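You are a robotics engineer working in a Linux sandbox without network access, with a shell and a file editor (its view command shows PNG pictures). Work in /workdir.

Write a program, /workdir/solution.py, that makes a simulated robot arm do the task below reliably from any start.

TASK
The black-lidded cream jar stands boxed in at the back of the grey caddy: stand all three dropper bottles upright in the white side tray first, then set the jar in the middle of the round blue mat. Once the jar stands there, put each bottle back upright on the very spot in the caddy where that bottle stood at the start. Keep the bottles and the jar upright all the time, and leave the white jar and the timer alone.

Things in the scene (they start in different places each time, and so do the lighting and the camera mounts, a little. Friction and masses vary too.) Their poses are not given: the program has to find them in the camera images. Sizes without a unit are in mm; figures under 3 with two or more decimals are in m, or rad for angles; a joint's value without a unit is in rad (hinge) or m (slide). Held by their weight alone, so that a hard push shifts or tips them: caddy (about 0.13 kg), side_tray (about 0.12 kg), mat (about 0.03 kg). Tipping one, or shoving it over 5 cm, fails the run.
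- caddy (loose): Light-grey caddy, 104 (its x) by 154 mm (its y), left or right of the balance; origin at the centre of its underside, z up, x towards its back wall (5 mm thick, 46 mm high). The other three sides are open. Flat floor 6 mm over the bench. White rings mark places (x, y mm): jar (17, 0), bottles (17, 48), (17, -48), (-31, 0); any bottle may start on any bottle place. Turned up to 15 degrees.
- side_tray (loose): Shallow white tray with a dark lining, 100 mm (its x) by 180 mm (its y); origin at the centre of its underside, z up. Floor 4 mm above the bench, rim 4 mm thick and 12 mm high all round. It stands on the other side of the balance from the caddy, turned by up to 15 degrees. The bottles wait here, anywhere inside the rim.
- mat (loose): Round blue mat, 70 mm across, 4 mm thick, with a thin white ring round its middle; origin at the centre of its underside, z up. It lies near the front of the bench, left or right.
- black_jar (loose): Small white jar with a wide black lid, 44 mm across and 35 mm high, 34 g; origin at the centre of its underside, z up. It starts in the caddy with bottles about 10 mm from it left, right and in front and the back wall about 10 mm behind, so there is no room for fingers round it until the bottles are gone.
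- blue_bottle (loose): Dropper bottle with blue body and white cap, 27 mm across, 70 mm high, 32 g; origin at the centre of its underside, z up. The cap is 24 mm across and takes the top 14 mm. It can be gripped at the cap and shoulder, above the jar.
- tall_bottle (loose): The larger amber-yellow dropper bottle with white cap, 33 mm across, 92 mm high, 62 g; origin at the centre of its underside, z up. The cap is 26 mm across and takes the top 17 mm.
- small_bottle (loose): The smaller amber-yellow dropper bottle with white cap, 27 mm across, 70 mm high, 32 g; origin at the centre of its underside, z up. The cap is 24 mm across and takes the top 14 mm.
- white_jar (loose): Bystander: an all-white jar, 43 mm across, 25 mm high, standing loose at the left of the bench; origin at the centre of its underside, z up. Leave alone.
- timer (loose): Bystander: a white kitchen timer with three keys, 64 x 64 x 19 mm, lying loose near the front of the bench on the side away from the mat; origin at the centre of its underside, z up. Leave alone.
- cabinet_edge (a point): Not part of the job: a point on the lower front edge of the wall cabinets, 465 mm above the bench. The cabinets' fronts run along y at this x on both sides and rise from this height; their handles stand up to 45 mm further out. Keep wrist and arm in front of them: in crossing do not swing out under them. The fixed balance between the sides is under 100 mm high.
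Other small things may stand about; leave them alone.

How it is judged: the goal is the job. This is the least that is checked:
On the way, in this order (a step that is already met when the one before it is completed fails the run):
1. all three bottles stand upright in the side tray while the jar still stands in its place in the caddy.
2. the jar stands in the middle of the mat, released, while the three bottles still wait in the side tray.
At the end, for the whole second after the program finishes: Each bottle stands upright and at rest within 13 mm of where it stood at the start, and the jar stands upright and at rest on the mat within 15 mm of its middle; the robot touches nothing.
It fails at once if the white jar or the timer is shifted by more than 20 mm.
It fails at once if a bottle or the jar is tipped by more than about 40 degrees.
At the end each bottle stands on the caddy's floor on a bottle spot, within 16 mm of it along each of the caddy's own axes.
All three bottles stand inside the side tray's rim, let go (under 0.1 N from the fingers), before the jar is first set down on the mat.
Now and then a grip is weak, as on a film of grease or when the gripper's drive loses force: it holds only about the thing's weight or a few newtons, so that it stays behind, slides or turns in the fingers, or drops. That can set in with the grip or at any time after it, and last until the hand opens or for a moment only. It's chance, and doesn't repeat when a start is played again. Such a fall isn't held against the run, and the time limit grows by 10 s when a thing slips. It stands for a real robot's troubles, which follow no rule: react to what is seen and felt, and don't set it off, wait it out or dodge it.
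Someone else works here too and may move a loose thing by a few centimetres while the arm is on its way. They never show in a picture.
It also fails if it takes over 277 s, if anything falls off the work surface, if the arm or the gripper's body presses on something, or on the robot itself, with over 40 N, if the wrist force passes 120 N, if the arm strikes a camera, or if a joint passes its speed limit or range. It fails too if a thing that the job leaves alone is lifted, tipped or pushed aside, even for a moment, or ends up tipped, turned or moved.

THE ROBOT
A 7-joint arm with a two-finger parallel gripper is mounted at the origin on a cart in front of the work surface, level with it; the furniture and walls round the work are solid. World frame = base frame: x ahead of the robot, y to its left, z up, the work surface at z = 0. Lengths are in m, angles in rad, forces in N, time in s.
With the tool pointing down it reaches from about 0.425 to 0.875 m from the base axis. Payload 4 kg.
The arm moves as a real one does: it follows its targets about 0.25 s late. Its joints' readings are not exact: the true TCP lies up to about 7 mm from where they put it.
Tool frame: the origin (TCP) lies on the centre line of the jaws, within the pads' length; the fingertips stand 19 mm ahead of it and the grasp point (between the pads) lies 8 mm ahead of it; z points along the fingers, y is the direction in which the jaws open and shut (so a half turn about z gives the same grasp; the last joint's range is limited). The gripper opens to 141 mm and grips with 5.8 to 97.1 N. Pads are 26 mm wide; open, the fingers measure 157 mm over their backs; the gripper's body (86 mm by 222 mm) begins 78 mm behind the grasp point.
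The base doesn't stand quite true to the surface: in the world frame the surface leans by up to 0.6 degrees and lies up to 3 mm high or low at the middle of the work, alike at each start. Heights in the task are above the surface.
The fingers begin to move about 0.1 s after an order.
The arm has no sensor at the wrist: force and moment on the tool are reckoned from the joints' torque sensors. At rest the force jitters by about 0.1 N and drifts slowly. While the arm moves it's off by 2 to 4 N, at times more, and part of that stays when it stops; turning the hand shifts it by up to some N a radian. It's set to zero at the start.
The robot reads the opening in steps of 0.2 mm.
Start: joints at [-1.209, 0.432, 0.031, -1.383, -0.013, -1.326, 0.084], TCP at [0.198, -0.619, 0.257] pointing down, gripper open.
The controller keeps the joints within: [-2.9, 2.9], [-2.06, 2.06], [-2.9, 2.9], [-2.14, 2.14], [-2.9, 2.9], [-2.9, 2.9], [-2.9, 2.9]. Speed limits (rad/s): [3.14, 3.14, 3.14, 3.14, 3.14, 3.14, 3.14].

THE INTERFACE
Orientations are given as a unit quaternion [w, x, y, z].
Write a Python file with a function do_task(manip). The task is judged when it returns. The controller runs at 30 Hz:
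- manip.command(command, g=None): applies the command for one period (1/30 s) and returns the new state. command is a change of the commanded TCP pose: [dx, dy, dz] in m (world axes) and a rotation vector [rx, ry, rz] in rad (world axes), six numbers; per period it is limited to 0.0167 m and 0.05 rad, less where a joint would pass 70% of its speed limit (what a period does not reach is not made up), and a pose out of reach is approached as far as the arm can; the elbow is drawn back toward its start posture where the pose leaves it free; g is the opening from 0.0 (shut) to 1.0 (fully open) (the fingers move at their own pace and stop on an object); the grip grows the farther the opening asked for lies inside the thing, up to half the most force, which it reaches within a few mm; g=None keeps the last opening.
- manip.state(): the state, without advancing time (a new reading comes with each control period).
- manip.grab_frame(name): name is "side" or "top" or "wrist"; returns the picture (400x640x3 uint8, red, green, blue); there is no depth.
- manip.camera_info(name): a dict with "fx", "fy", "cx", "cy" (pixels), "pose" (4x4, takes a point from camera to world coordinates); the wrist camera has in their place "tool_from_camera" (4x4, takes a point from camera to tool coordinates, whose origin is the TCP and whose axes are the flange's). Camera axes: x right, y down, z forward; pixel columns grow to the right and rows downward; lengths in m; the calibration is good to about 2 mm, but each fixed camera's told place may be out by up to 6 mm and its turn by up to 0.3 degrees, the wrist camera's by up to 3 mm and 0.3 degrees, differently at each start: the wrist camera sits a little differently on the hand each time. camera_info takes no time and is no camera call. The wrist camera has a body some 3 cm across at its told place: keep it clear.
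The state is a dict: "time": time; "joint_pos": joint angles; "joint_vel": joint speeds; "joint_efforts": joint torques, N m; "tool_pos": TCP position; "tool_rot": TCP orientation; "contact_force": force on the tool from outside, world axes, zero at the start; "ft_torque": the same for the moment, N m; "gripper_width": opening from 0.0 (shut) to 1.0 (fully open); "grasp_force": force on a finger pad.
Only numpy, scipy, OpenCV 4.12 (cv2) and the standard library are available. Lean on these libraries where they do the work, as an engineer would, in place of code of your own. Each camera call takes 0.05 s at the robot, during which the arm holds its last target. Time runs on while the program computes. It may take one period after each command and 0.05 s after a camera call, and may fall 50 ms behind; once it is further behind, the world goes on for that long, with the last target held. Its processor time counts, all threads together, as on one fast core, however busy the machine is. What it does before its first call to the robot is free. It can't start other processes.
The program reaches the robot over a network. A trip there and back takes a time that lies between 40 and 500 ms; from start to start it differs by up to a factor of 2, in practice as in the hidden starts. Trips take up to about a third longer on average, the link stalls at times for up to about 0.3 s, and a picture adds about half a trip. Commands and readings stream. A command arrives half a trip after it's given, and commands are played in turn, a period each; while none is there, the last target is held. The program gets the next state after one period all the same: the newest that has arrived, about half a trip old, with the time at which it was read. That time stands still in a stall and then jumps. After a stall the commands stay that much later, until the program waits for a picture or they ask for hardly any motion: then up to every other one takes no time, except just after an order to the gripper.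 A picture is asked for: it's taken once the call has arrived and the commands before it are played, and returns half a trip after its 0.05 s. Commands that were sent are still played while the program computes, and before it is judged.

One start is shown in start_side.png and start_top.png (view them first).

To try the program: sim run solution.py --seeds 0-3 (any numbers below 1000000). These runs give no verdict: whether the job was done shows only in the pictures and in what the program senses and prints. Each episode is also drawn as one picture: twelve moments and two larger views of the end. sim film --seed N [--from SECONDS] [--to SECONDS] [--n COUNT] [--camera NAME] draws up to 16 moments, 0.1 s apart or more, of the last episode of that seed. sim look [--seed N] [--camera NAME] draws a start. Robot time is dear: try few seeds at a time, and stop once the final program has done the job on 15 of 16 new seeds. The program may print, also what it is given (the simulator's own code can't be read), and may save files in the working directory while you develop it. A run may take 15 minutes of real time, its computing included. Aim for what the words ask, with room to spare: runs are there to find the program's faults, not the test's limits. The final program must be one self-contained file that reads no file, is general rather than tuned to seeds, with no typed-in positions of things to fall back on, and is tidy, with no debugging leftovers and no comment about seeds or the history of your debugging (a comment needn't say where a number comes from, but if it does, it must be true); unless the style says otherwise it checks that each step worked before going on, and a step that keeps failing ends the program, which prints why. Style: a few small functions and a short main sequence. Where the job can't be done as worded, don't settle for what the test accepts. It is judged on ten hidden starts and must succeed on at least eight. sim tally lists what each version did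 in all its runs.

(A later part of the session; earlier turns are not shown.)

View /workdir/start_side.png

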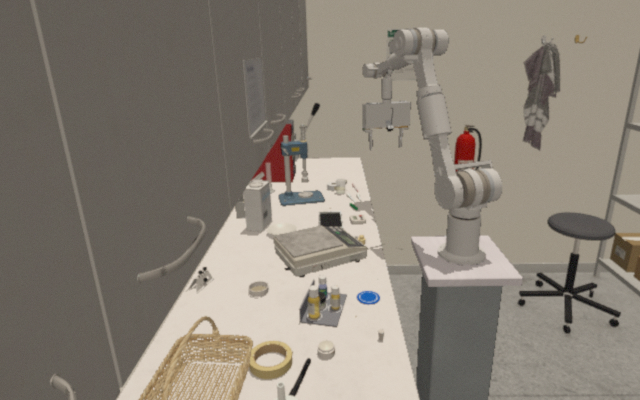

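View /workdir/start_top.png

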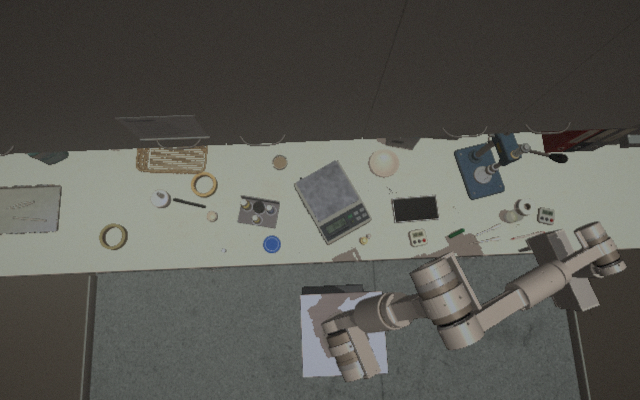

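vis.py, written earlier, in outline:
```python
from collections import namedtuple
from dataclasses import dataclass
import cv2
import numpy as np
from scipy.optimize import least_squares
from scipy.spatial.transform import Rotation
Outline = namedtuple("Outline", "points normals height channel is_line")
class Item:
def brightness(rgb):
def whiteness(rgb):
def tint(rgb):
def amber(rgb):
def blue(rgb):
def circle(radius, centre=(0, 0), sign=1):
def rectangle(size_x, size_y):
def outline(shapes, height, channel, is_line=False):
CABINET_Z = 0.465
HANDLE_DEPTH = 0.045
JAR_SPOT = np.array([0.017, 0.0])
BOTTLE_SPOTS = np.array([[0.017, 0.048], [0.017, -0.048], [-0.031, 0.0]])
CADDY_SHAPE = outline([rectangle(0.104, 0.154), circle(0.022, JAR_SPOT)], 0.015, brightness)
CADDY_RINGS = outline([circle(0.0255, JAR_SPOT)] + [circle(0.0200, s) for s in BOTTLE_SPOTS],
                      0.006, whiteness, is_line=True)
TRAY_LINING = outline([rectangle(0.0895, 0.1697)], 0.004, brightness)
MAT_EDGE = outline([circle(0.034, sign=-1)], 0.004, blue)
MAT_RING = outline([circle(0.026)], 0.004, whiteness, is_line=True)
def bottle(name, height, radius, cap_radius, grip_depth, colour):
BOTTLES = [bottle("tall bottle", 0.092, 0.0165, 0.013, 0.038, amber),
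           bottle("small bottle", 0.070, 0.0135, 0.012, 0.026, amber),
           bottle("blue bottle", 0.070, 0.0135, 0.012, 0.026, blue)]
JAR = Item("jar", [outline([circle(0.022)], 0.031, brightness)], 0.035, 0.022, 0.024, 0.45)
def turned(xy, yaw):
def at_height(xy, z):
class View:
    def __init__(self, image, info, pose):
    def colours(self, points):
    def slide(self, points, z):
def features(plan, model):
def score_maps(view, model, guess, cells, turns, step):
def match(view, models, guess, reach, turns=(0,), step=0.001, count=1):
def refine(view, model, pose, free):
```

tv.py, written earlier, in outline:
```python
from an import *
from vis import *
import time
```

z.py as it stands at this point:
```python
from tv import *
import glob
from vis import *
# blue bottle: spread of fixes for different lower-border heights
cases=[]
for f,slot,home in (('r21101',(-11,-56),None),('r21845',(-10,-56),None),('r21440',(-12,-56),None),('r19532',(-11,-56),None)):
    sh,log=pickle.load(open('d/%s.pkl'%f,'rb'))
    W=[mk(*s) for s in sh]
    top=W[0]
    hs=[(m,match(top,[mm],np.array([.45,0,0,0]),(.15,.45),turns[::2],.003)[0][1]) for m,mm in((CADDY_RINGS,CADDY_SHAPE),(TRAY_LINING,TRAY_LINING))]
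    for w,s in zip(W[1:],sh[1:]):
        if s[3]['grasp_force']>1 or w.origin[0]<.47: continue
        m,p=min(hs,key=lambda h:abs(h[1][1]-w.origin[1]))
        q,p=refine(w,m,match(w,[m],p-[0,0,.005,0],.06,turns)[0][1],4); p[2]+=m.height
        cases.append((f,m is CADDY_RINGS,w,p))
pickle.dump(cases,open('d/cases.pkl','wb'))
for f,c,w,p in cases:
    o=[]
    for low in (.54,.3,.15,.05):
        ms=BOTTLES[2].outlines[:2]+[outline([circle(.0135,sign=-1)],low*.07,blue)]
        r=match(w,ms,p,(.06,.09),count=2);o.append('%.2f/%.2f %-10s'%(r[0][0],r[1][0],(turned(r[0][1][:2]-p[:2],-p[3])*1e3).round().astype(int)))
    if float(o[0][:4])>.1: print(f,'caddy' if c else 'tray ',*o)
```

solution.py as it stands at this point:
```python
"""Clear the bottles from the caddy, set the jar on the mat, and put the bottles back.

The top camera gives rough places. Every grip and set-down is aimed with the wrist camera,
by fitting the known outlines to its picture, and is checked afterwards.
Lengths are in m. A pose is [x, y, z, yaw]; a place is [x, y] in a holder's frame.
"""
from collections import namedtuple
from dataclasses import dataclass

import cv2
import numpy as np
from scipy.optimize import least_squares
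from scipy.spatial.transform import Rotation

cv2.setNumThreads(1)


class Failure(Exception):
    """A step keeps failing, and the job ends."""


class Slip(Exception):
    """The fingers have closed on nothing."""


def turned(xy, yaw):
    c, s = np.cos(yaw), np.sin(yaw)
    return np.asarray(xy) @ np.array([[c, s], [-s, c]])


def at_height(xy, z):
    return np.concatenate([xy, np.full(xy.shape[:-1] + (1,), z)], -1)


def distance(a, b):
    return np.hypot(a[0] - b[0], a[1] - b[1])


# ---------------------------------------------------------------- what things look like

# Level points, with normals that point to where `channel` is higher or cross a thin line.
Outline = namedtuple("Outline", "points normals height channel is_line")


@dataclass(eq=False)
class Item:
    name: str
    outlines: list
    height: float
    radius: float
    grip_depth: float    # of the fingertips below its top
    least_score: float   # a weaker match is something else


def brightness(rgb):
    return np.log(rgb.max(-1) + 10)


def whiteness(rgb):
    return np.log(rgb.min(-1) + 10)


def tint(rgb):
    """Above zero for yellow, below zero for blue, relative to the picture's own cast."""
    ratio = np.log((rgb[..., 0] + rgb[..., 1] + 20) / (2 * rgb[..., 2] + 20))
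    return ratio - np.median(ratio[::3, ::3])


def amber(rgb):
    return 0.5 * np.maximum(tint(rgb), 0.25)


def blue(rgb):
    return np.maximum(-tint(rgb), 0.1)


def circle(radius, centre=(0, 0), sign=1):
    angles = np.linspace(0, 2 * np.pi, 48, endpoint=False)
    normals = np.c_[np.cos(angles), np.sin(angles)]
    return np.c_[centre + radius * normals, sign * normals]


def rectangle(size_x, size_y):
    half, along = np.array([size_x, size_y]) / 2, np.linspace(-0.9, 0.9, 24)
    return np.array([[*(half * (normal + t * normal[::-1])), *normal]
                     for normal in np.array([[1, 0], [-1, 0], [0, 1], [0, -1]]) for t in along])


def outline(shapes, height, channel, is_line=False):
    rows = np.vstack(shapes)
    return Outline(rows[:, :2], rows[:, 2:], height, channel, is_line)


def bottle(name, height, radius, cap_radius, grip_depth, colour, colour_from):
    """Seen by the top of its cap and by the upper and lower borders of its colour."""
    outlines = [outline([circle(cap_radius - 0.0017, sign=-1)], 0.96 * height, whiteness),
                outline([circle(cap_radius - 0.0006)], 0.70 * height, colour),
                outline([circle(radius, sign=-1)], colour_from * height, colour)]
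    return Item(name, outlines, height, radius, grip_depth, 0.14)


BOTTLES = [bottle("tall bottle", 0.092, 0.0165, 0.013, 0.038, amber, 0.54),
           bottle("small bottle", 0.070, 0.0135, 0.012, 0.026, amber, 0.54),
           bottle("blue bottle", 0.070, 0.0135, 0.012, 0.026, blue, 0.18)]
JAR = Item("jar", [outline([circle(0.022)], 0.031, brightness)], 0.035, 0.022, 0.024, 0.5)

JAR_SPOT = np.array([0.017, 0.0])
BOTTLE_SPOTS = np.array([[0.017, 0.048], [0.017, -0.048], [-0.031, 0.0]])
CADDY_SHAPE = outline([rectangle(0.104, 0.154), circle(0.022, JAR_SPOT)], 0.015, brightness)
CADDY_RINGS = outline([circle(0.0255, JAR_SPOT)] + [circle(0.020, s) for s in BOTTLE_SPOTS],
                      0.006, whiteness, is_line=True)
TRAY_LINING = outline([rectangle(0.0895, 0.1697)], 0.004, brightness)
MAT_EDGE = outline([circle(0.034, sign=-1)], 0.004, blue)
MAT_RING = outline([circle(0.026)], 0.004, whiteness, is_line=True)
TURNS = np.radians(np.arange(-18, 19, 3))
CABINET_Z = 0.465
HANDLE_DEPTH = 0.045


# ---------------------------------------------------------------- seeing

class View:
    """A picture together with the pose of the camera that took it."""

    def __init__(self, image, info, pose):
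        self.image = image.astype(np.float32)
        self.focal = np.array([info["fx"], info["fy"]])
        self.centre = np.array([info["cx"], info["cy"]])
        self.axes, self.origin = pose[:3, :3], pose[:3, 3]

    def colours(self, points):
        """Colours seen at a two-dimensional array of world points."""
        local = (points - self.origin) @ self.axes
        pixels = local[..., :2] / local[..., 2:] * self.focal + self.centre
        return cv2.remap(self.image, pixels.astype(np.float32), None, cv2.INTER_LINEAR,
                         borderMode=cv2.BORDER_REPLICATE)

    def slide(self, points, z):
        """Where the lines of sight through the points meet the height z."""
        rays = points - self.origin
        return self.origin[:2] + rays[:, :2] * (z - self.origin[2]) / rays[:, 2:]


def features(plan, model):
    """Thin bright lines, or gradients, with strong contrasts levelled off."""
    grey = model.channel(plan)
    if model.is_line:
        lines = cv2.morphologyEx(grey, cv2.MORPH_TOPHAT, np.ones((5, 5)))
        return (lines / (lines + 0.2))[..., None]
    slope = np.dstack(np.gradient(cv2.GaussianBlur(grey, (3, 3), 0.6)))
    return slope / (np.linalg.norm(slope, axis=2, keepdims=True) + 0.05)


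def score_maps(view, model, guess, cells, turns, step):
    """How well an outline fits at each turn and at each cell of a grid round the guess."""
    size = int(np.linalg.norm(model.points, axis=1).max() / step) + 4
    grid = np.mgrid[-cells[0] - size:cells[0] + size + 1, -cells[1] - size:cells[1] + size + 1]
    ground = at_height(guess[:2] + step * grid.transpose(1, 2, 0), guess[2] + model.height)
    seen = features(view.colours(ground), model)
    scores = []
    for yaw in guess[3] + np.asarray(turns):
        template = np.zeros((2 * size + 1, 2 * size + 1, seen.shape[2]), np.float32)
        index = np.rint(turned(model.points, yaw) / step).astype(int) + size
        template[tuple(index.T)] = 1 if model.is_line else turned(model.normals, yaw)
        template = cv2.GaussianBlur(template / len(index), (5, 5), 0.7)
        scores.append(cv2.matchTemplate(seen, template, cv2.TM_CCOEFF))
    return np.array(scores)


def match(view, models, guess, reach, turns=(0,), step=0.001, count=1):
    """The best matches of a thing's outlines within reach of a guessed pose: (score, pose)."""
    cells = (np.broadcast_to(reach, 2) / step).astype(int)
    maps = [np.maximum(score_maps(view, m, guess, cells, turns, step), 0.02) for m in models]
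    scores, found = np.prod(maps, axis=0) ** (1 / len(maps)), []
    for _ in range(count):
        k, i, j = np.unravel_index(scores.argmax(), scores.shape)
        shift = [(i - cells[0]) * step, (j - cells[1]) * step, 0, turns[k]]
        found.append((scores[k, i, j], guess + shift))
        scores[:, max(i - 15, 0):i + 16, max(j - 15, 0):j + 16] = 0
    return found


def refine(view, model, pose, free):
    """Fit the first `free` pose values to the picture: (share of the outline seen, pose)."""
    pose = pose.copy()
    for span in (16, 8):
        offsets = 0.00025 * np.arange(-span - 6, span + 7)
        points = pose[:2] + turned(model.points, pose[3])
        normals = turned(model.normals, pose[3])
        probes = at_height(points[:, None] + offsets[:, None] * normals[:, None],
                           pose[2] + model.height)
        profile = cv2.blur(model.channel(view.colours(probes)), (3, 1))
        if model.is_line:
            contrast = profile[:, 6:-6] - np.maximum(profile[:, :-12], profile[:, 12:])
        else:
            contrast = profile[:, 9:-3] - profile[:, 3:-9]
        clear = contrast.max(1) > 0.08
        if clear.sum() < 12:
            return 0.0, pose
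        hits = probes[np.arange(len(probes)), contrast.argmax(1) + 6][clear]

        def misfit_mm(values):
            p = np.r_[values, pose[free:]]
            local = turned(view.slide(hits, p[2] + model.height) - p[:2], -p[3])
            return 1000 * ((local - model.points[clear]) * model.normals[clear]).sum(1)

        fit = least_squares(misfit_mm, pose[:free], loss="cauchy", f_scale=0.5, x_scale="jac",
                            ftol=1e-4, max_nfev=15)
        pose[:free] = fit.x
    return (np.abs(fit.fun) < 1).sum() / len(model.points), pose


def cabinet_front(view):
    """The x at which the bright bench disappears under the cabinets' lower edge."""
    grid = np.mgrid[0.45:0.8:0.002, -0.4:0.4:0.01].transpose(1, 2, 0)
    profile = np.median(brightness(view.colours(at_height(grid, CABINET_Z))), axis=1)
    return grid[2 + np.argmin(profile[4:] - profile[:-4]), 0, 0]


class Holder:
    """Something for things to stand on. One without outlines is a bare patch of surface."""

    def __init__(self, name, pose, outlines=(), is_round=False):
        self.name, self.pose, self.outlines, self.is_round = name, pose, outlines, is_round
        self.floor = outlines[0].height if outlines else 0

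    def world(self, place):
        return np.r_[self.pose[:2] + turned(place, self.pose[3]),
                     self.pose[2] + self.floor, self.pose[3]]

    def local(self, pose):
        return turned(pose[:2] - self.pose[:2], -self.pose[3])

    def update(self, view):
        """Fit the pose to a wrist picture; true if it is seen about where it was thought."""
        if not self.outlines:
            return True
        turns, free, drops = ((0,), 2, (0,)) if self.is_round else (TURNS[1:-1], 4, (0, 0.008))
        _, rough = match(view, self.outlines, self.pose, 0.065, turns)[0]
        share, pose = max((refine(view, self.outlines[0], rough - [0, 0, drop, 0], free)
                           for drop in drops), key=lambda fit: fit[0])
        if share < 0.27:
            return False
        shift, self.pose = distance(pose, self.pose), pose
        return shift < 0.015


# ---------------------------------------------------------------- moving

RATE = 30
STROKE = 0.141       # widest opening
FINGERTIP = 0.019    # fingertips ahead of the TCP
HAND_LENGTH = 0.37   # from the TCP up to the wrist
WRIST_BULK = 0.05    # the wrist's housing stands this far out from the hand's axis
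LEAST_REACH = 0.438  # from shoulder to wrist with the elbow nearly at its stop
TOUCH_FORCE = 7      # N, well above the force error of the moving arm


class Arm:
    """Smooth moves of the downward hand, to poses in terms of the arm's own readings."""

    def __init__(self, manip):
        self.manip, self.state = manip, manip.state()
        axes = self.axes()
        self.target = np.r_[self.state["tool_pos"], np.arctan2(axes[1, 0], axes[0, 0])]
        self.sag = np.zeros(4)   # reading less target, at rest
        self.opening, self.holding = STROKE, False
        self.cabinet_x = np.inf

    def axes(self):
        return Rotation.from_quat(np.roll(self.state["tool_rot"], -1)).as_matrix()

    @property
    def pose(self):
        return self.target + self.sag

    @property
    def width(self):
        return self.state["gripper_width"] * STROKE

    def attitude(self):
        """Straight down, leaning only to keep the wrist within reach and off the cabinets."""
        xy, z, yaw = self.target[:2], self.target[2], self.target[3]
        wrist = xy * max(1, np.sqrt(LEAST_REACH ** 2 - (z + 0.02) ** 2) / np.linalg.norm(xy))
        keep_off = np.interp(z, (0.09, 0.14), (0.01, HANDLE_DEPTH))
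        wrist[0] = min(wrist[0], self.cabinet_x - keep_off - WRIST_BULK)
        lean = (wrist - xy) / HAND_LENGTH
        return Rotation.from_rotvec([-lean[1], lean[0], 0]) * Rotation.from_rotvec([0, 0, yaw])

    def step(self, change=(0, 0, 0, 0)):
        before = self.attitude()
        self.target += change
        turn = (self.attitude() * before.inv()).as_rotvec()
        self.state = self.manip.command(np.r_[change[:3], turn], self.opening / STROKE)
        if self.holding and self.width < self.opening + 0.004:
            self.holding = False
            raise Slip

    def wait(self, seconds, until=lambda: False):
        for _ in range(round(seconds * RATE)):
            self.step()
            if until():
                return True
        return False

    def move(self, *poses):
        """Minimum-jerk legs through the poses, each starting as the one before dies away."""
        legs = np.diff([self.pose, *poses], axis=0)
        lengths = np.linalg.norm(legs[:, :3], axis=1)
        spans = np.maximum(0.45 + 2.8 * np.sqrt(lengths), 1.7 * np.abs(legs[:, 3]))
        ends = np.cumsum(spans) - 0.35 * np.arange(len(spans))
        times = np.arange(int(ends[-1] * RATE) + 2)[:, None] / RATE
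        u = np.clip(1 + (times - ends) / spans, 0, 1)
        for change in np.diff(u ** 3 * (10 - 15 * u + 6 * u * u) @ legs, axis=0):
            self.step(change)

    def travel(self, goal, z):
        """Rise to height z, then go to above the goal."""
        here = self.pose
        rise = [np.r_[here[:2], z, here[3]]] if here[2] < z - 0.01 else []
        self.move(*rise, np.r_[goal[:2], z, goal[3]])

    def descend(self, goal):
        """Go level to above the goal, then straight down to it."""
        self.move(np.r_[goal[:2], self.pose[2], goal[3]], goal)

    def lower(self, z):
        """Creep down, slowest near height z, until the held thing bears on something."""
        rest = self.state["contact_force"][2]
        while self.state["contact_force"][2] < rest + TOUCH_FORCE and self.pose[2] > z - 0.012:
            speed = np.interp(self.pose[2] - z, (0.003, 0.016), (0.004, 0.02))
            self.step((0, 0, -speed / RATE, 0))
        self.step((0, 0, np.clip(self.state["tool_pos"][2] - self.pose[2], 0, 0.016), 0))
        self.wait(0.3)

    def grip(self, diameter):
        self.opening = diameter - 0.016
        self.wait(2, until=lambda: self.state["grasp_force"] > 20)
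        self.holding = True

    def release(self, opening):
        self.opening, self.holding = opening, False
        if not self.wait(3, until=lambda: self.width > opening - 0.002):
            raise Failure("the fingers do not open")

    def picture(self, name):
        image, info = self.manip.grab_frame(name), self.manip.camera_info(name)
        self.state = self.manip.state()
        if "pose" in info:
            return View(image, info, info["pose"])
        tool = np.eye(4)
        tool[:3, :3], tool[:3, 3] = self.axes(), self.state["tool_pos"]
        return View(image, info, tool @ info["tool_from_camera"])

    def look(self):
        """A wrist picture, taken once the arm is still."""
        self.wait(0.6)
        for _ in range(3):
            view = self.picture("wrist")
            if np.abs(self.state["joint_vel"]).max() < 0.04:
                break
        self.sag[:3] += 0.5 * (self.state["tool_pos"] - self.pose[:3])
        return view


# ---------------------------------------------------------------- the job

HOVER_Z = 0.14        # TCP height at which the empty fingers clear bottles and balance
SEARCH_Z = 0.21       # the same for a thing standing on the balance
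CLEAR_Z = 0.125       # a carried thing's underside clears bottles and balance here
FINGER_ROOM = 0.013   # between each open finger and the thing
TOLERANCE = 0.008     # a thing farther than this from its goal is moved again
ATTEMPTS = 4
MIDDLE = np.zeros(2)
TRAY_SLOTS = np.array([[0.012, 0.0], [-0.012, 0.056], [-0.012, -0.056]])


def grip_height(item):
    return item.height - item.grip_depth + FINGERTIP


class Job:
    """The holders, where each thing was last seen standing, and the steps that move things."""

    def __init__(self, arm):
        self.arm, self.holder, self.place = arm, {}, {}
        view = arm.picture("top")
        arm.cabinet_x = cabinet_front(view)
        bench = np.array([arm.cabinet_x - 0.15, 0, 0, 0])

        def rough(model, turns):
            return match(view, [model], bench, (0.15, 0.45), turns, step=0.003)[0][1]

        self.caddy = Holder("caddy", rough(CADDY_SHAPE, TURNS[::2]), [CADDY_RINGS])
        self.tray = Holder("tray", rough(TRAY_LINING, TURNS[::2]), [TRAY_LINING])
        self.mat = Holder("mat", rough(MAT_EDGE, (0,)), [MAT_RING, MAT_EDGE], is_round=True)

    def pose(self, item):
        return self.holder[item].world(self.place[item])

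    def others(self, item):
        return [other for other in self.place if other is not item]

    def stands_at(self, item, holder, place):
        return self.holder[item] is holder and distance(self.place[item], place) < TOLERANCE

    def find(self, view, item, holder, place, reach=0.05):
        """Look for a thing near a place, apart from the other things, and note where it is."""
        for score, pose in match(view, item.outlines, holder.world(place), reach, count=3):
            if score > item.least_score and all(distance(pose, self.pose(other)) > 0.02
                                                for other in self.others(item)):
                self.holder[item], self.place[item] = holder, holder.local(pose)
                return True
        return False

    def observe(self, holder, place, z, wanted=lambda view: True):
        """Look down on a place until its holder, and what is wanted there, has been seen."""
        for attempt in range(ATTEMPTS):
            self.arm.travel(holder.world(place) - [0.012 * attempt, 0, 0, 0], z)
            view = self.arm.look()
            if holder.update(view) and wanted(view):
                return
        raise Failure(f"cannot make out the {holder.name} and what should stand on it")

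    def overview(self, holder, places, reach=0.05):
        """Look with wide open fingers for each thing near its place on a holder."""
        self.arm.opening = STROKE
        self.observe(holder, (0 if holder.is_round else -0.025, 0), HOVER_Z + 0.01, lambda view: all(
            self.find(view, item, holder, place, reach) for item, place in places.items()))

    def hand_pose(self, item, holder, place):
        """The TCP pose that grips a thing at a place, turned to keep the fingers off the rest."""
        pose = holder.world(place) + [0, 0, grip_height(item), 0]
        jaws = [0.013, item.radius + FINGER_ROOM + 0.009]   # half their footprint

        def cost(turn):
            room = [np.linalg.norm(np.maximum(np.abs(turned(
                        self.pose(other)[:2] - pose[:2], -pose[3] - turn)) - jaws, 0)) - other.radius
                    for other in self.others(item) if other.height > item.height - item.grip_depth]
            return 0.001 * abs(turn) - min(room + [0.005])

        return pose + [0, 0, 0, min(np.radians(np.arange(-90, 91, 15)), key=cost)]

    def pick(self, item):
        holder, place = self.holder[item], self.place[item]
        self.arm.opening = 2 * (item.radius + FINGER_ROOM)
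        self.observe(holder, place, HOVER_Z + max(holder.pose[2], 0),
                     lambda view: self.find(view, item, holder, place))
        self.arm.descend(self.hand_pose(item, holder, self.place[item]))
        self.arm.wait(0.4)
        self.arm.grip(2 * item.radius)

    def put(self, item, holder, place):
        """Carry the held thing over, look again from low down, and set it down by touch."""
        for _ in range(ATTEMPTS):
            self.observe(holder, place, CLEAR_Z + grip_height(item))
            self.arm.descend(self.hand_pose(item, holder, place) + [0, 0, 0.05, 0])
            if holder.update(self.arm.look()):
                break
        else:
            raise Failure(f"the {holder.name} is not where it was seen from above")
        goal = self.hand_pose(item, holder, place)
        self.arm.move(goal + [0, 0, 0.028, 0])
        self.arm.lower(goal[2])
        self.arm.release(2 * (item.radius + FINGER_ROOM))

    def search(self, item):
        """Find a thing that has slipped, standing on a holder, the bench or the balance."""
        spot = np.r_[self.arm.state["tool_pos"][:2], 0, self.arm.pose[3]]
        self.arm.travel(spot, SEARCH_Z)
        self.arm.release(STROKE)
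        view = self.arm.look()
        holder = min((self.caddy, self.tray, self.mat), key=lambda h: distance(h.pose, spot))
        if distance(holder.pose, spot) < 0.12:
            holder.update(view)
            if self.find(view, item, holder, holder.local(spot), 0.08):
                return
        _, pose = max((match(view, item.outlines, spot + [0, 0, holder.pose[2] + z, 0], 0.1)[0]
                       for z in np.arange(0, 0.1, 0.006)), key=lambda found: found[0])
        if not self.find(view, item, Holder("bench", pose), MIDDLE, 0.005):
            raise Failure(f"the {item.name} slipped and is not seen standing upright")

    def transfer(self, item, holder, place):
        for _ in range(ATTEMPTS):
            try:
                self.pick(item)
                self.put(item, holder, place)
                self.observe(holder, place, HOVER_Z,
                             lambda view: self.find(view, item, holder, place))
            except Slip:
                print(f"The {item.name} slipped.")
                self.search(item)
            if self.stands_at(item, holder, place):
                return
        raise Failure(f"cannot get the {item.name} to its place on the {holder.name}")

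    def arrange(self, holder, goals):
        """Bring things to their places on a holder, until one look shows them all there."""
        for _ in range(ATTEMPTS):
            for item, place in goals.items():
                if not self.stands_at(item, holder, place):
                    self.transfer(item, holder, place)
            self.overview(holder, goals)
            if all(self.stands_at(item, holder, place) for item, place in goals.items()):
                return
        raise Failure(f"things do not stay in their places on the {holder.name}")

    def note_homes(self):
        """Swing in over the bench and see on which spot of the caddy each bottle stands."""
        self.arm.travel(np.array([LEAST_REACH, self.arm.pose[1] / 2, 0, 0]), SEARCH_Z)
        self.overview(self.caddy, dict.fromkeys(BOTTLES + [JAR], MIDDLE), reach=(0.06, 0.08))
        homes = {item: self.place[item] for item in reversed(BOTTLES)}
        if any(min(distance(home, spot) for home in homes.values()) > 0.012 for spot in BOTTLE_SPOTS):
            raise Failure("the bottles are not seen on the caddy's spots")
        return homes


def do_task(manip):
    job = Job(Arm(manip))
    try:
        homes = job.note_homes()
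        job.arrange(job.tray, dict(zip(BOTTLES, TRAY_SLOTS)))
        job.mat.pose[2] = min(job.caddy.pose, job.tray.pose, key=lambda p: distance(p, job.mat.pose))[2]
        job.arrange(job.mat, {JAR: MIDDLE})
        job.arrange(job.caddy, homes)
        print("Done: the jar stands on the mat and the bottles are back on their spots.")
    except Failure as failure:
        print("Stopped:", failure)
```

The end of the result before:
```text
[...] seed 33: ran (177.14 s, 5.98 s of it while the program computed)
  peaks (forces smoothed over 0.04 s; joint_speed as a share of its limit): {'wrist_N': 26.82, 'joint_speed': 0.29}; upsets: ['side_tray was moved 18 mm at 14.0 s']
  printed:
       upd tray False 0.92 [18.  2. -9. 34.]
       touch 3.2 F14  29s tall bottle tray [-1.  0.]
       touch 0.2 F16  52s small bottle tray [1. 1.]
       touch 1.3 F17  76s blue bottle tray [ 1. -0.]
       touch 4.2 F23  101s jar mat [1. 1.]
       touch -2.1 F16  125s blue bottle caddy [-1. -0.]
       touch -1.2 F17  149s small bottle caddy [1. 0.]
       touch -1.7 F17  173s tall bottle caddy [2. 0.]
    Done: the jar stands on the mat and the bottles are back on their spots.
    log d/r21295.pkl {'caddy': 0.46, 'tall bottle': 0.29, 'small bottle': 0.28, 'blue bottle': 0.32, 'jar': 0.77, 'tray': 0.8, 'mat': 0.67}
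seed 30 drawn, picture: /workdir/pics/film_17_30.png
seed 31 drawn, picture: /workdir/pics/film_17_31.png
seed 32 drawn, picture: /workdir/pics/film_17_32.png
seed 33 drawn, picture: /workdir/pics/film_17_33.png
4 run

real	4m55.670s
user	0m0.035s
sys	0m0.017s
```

```bash
cd /workdir; sed -i 's/from vis import/from solution import/' tv.py; cat > z.py <<'E'
from tv import *
rows=[]
for f,ix in (('r20595',(1,2,-2)),('r17839',(1,-1,-2))):
    sh,log=pickle.load(open('d/%s.pkl'%f,'rb'))
    for i in ix:
        im=sh[i][1][80:260,220:440].astype(np.float32)
        t=tint(im); 
        rows.append(np.vstack([cv2.resize(x.astype(np.uint8),None,fx=2.8,fy=2.8,interpolation=cv2.INTER_CUBIC) for x in (im[...,::-1],np.dstack([np.clip(128+t*200,0,255)]*3))]))
cv2.imwrite('m.png',np.vstack([np.hstack(rows[:3]),np.hstack(rows[3:])]))
E
python3 z.py
```

View /workdir/m.png

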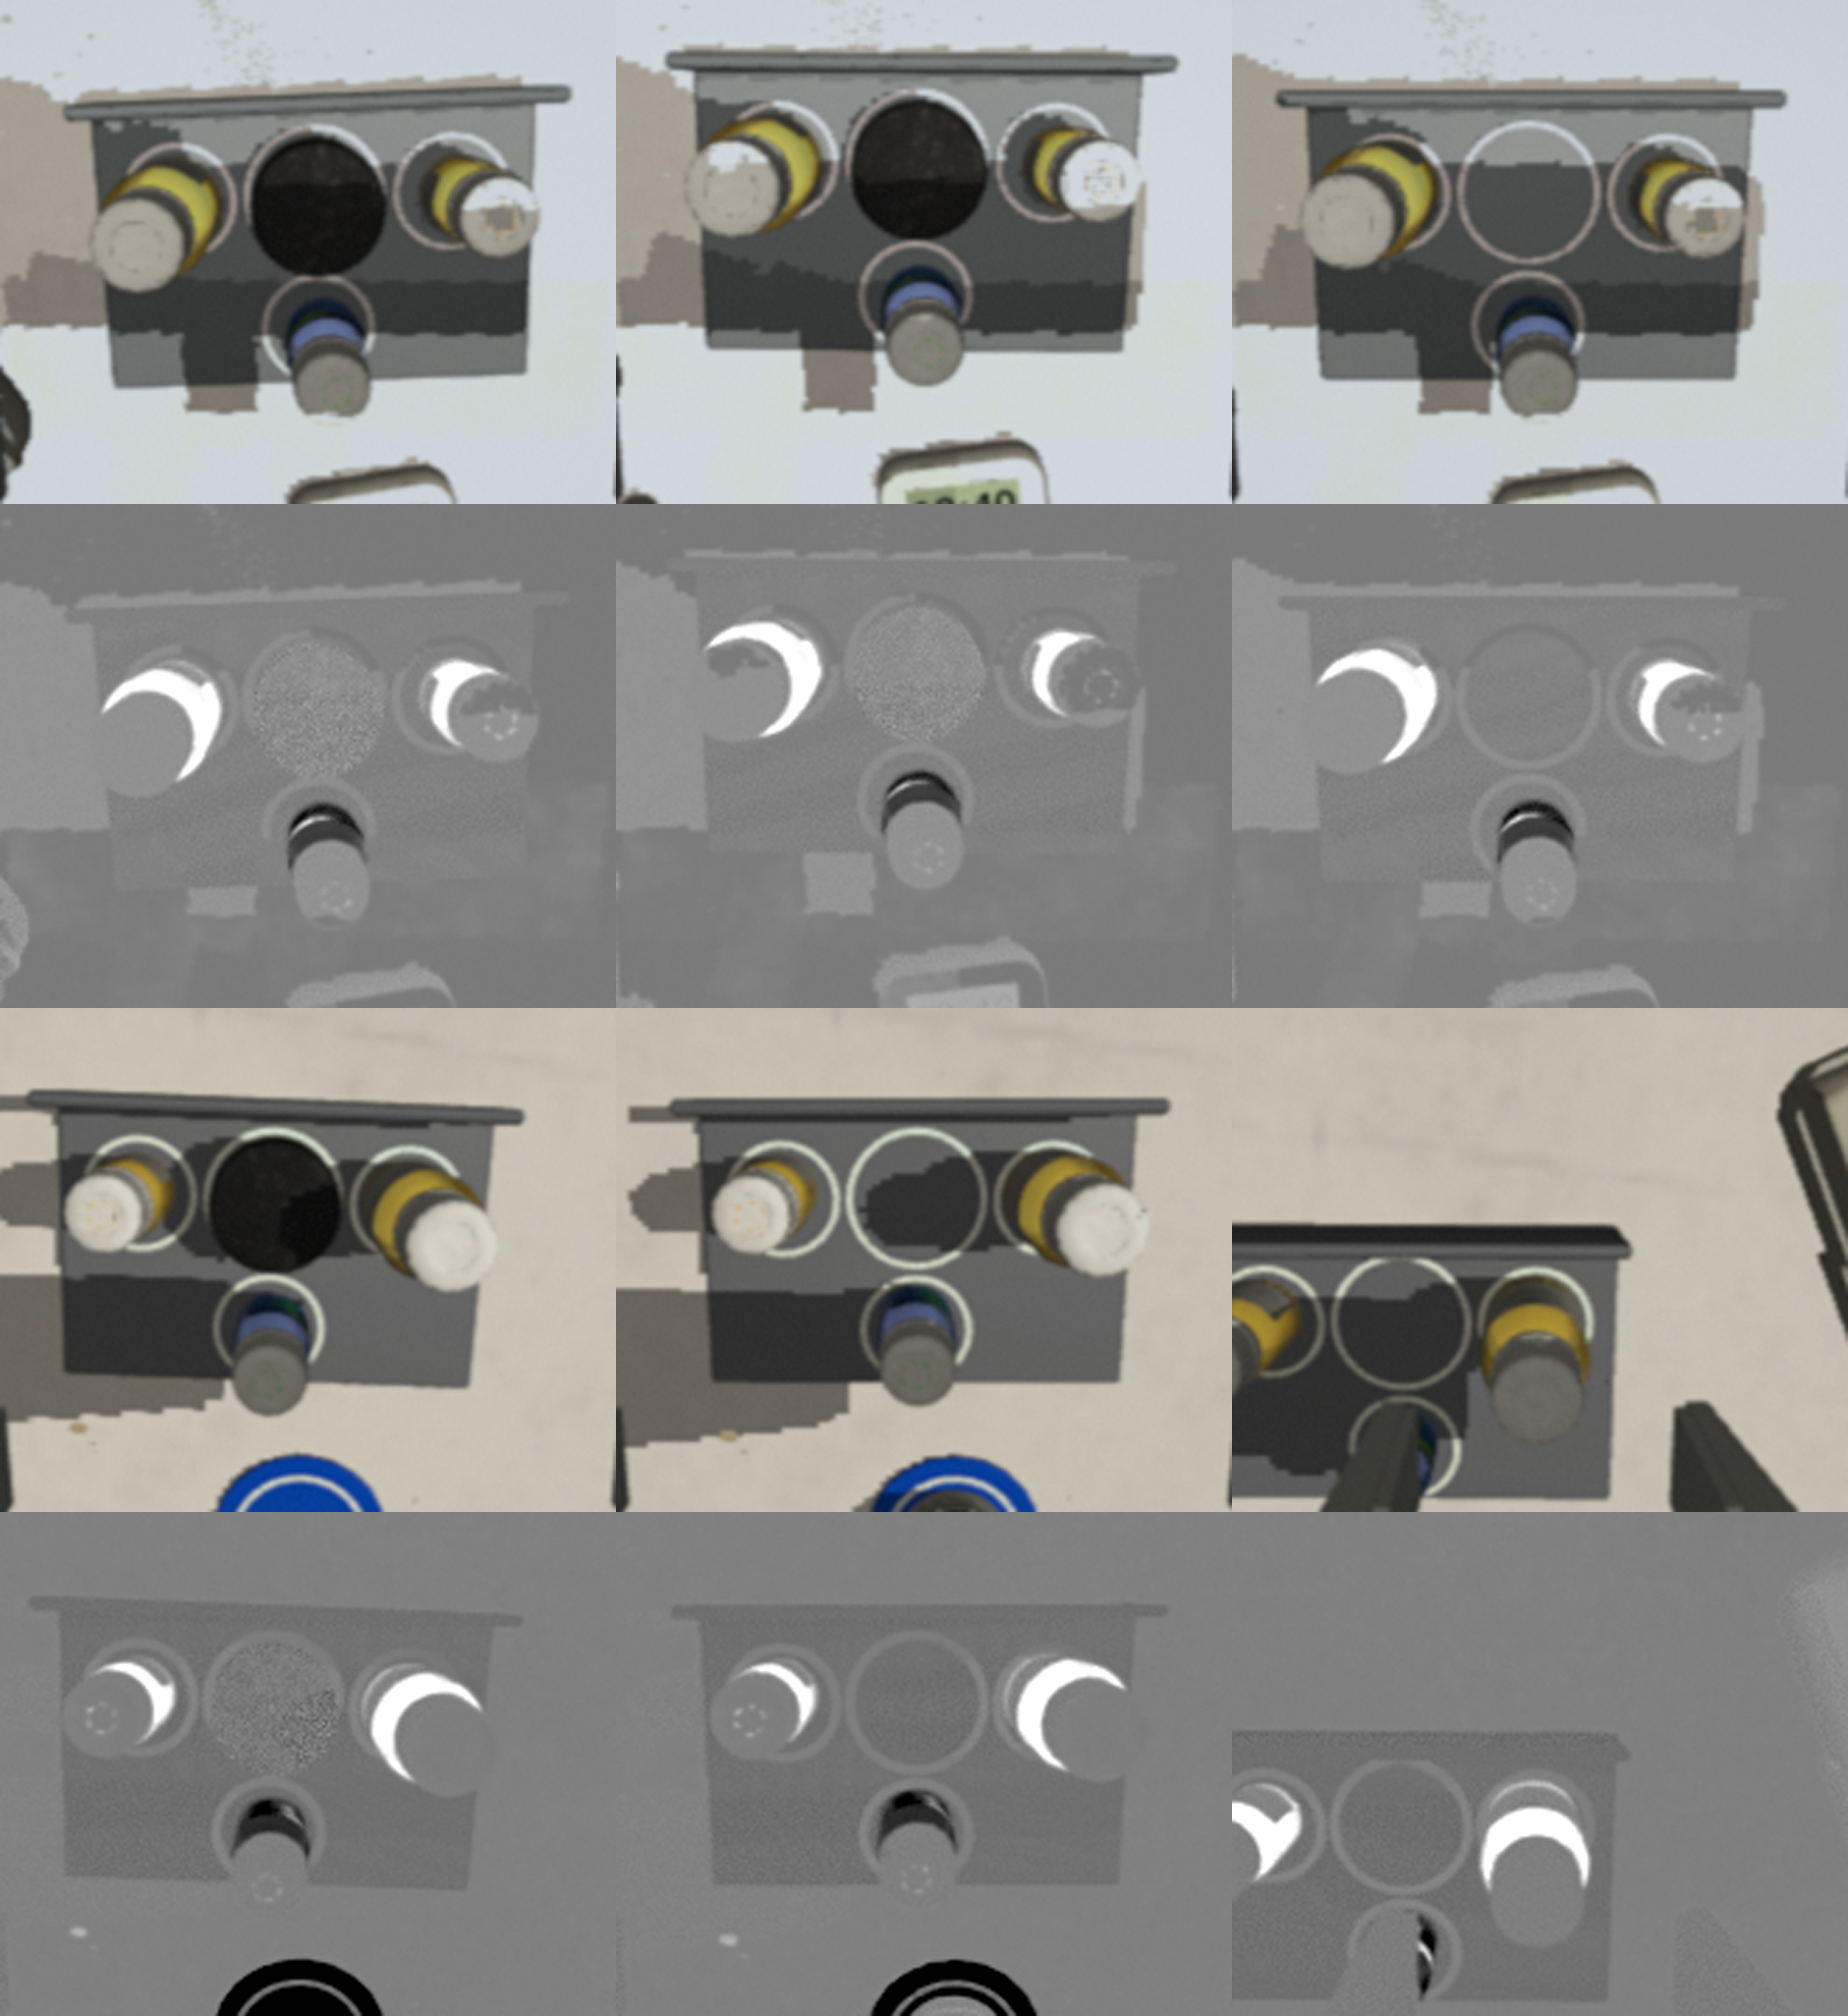

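```bash
cd /workdir; python3 - <<'E'
s=open('solution.py').read()
s=s.replace('''# Level points, with normals that point to where `channel` is higher or cross a thin line.
Outline = namedtuple("Outline", "points normals height channel is_line")''','''# Level points with their normals. Along its normal `channel` shows a "rise", a "step" up or
# down, or a thin bright "line".
Outline = namedtuple("Outline", "points normals height channel kind")''')
s=s.replace('channel, is_line=False):','channel, kind="rise"):').replace('channel, is_line)','channel, kind)').replace('is_line=True','"line"')
s=s.replace('[circle(cap_radius - 0.0017, sign=-1)], 0.96 * height, whiteness)','[circle(cap_radius - 0.0017)], 0.96 * height, whiteness, "step")')
a=s.index('def features'); b=s.index('def score_maps')
s=s[:a]+'''def directions(vectors, kind):
    """Vectors in a form whose dot product says how well two edges of this kind agree."""
    x, y = vectors[..., :1], vectors[..., 1:]
    if kind == "line":
        return np.hypot(x, y)
    if kind == "step":
        return np.concatenate([x * x - y * y, 2 * x * y], -1)
    return vectors


def features(plan, model):
    """Thin bright lines, or edges, with strong contrasts levelled off."""
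    grey = model.channel(plan)
    if model.kind == "line":
        lines = cv2.morphologyEx(grey, cv2.MORPH_TOPHAT, np.ones((5, 5)))
        return (lines / (lines + 0.2))[..., None]
    slope = np.dstack(np.gradient(cv2.GaussianBlur(grey, (3, 3), 0.6)))
    return directions(slope / (np.linalg.norm(slope, axis=2, keepdims=True) + 0.05), model.kind)


'''+s[b:]
s=s.replace('1 if model.is_line else turned(model.normals, yaw)','directions(turned(model.normals, yaw), model.kind)').replace('if model.is_line:','if model.kind == "line":')
open('solution.py','w').write(s)
E
cat > ev.py <<'E'
from tv import *
import glob,os,solution
if not os.path.exists('d/cases2.pkl'):
  cases=[]
  for f in sorted(glob.glob('d/r*.pkl')):
    sh,log=pickle.load(open(f,'rb'))
    g=np.array([l[2]['grasp_force']>20 for l in log]); T=np.array([l[2]['time'] for l in log])[1:][np.diff(g*1)>0]
    if len(T)!=7 or '21399' in f: continue
    top=mk(*sh[0]); H=[Holder('h',match(top,[mm],np.array([.45,0,0,0]),(.15,.45),turns[::2],.003)[0][1],[m]) for m,mm in((CADDY_RINGS,CADDY_SHAPE),(TRAY_LINING,TRAY_LINING))]
    homes=None
    for s in sh[1:]:
        w=mk(*s)
        if s[0]!='wrist' or s[3]['grasp_force']>1 or w.origin[0]<.465: continue
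        k=int(np.argmin([abs(h.pose[1]-w.origin[1]) for h in H])); h=H[k]; h.update(w);h.update(w)
        if homes is None:
            homes=[]
            for b in BOTTLES:
                c=[sp for sp in BOTTLE_SPOTS if not any((sp==x).all() for x in homes)]
                homes.append(max(c,key=lambda sp:match(w,b.outlines,h.world(sp),.006)[0][0]))
        n=(T<s[3]['time']).sum()
        for i in range(3):
            intray=i<n<7-i; pl=(homes[i],TRAY_SLOTS[i])[k]; present=intray==bool(k)
            vis=s[3]['gripper_width']>.9 or distance(h.world(pl),s[3]['tool_pos'])<.02
            if vis: cases.append((f,i,present,w,h.world(pl),h.world((0,0))))
  pickle.dump(cases,open('d/cases2.pkl','wb'))
cases=pickle.load(open('d/cases2.pkl','rb'))
for name,fn in (('step',lambda b,i:b.outlines),('step r-1',lambda b,i:[outline([circle((.013,.012,.012)[i]-.001)],.96*b.height,whiteness,'step')]+b.outlines[1:]),('nocap',lambda b,i:b.outlines[1:]),('rise',lambda b,i:[b.outlines[0]._replace(kind='rise',normals=-b.outlines[0].normals)]+b.outlines[1:])):
  for i,b in enumerate(BOTTLES):
    tr=[];fa=[];er=[];mar=[]
    for f,j,pres,w,p,c in cases:
        if j!=i: continue
        r=match(w,fn(b,i),c,(.06,.08),count=3)
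        F=max(sc for sc,q in r if not pres or distance(q,p)>.012); fa.append(F)
        if pres:
            sc,q=match(w,fn(b,i),p,.01)[0];tr.append(sc);er.append(distance(q,p)*1e3);mar.append(sc/F)
    print(name,b.name,len(tr),'true',np.percentile(tr,[0,10,50]).round(2),'false',np.percentile(fa,[50,90,100]).round(2),'err',np.percentile(er,[50,90,100]).round(1),'margin',np.min(mar).round(2))
E
python3 ev.py
```

```text
step tall bottle 48 true [0.26 0.3  0.33] false [0.09 0.14 0.18] err [1.4 3.4 5.7] margin 2.04
step small bottle 46 true [0.19 0.24 0.28] false [0.15 0.18 0.2 ] err [1.7 3.4 4.5] margin 1.48
step blue bottle 48 true [0.26 0.27 0.31] false [0.07 0.08 0.16] err [1.4 3.6 6.1] margin 2.06
step r-1 tall bottle 48 true [0.28 0.3  0.33] false [0.09 0.13 0.18] err [1.4 3.4 5.7] margin 2.03
step r-1 small bottle 46 true [0.19 0.25 0.29] false [0.15 0.19 0.22] err [1.7 3.4 4.1] margin 1.48
step r-1 blue bottle 48 true [0.26 0.27 0.32] false [0.07 0.08 0.16] err [1.4 3.3 6.1] margin 2.18
nocap tall bottle 48 true [0.25 0.28 0.32] false [0.08 0.11 0.14] err [1.4 3.4 5.7] margin 2.06
nocap small bottle 46 true [0.16 0.19 0.22] false [0.16 0.18 0.2 ] err [2.1 3.4 4.5] margin 1.17
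nocap blue bottle 48 true [0.17 0.24 0.26] false [0.05 0.06 0.16] err [1.7 3.3 6.1] margin 1.71
rise tall bottle 48 true [0.22 0.28 0.39] false [0.1  0.14 0.15] err [2.  4.  5.7] margin 1.65
rise small bottle 46 true [0.23 0.28 0.31] false [0.18 0.21 0.24] err [1.7 3.4 4.5] margin 1.4
rise blue bottle 48 true [0.11 0.17 0.35] false [0.07 0.08 0.11] err [1.7 4.  6.1] margin 1.69
```

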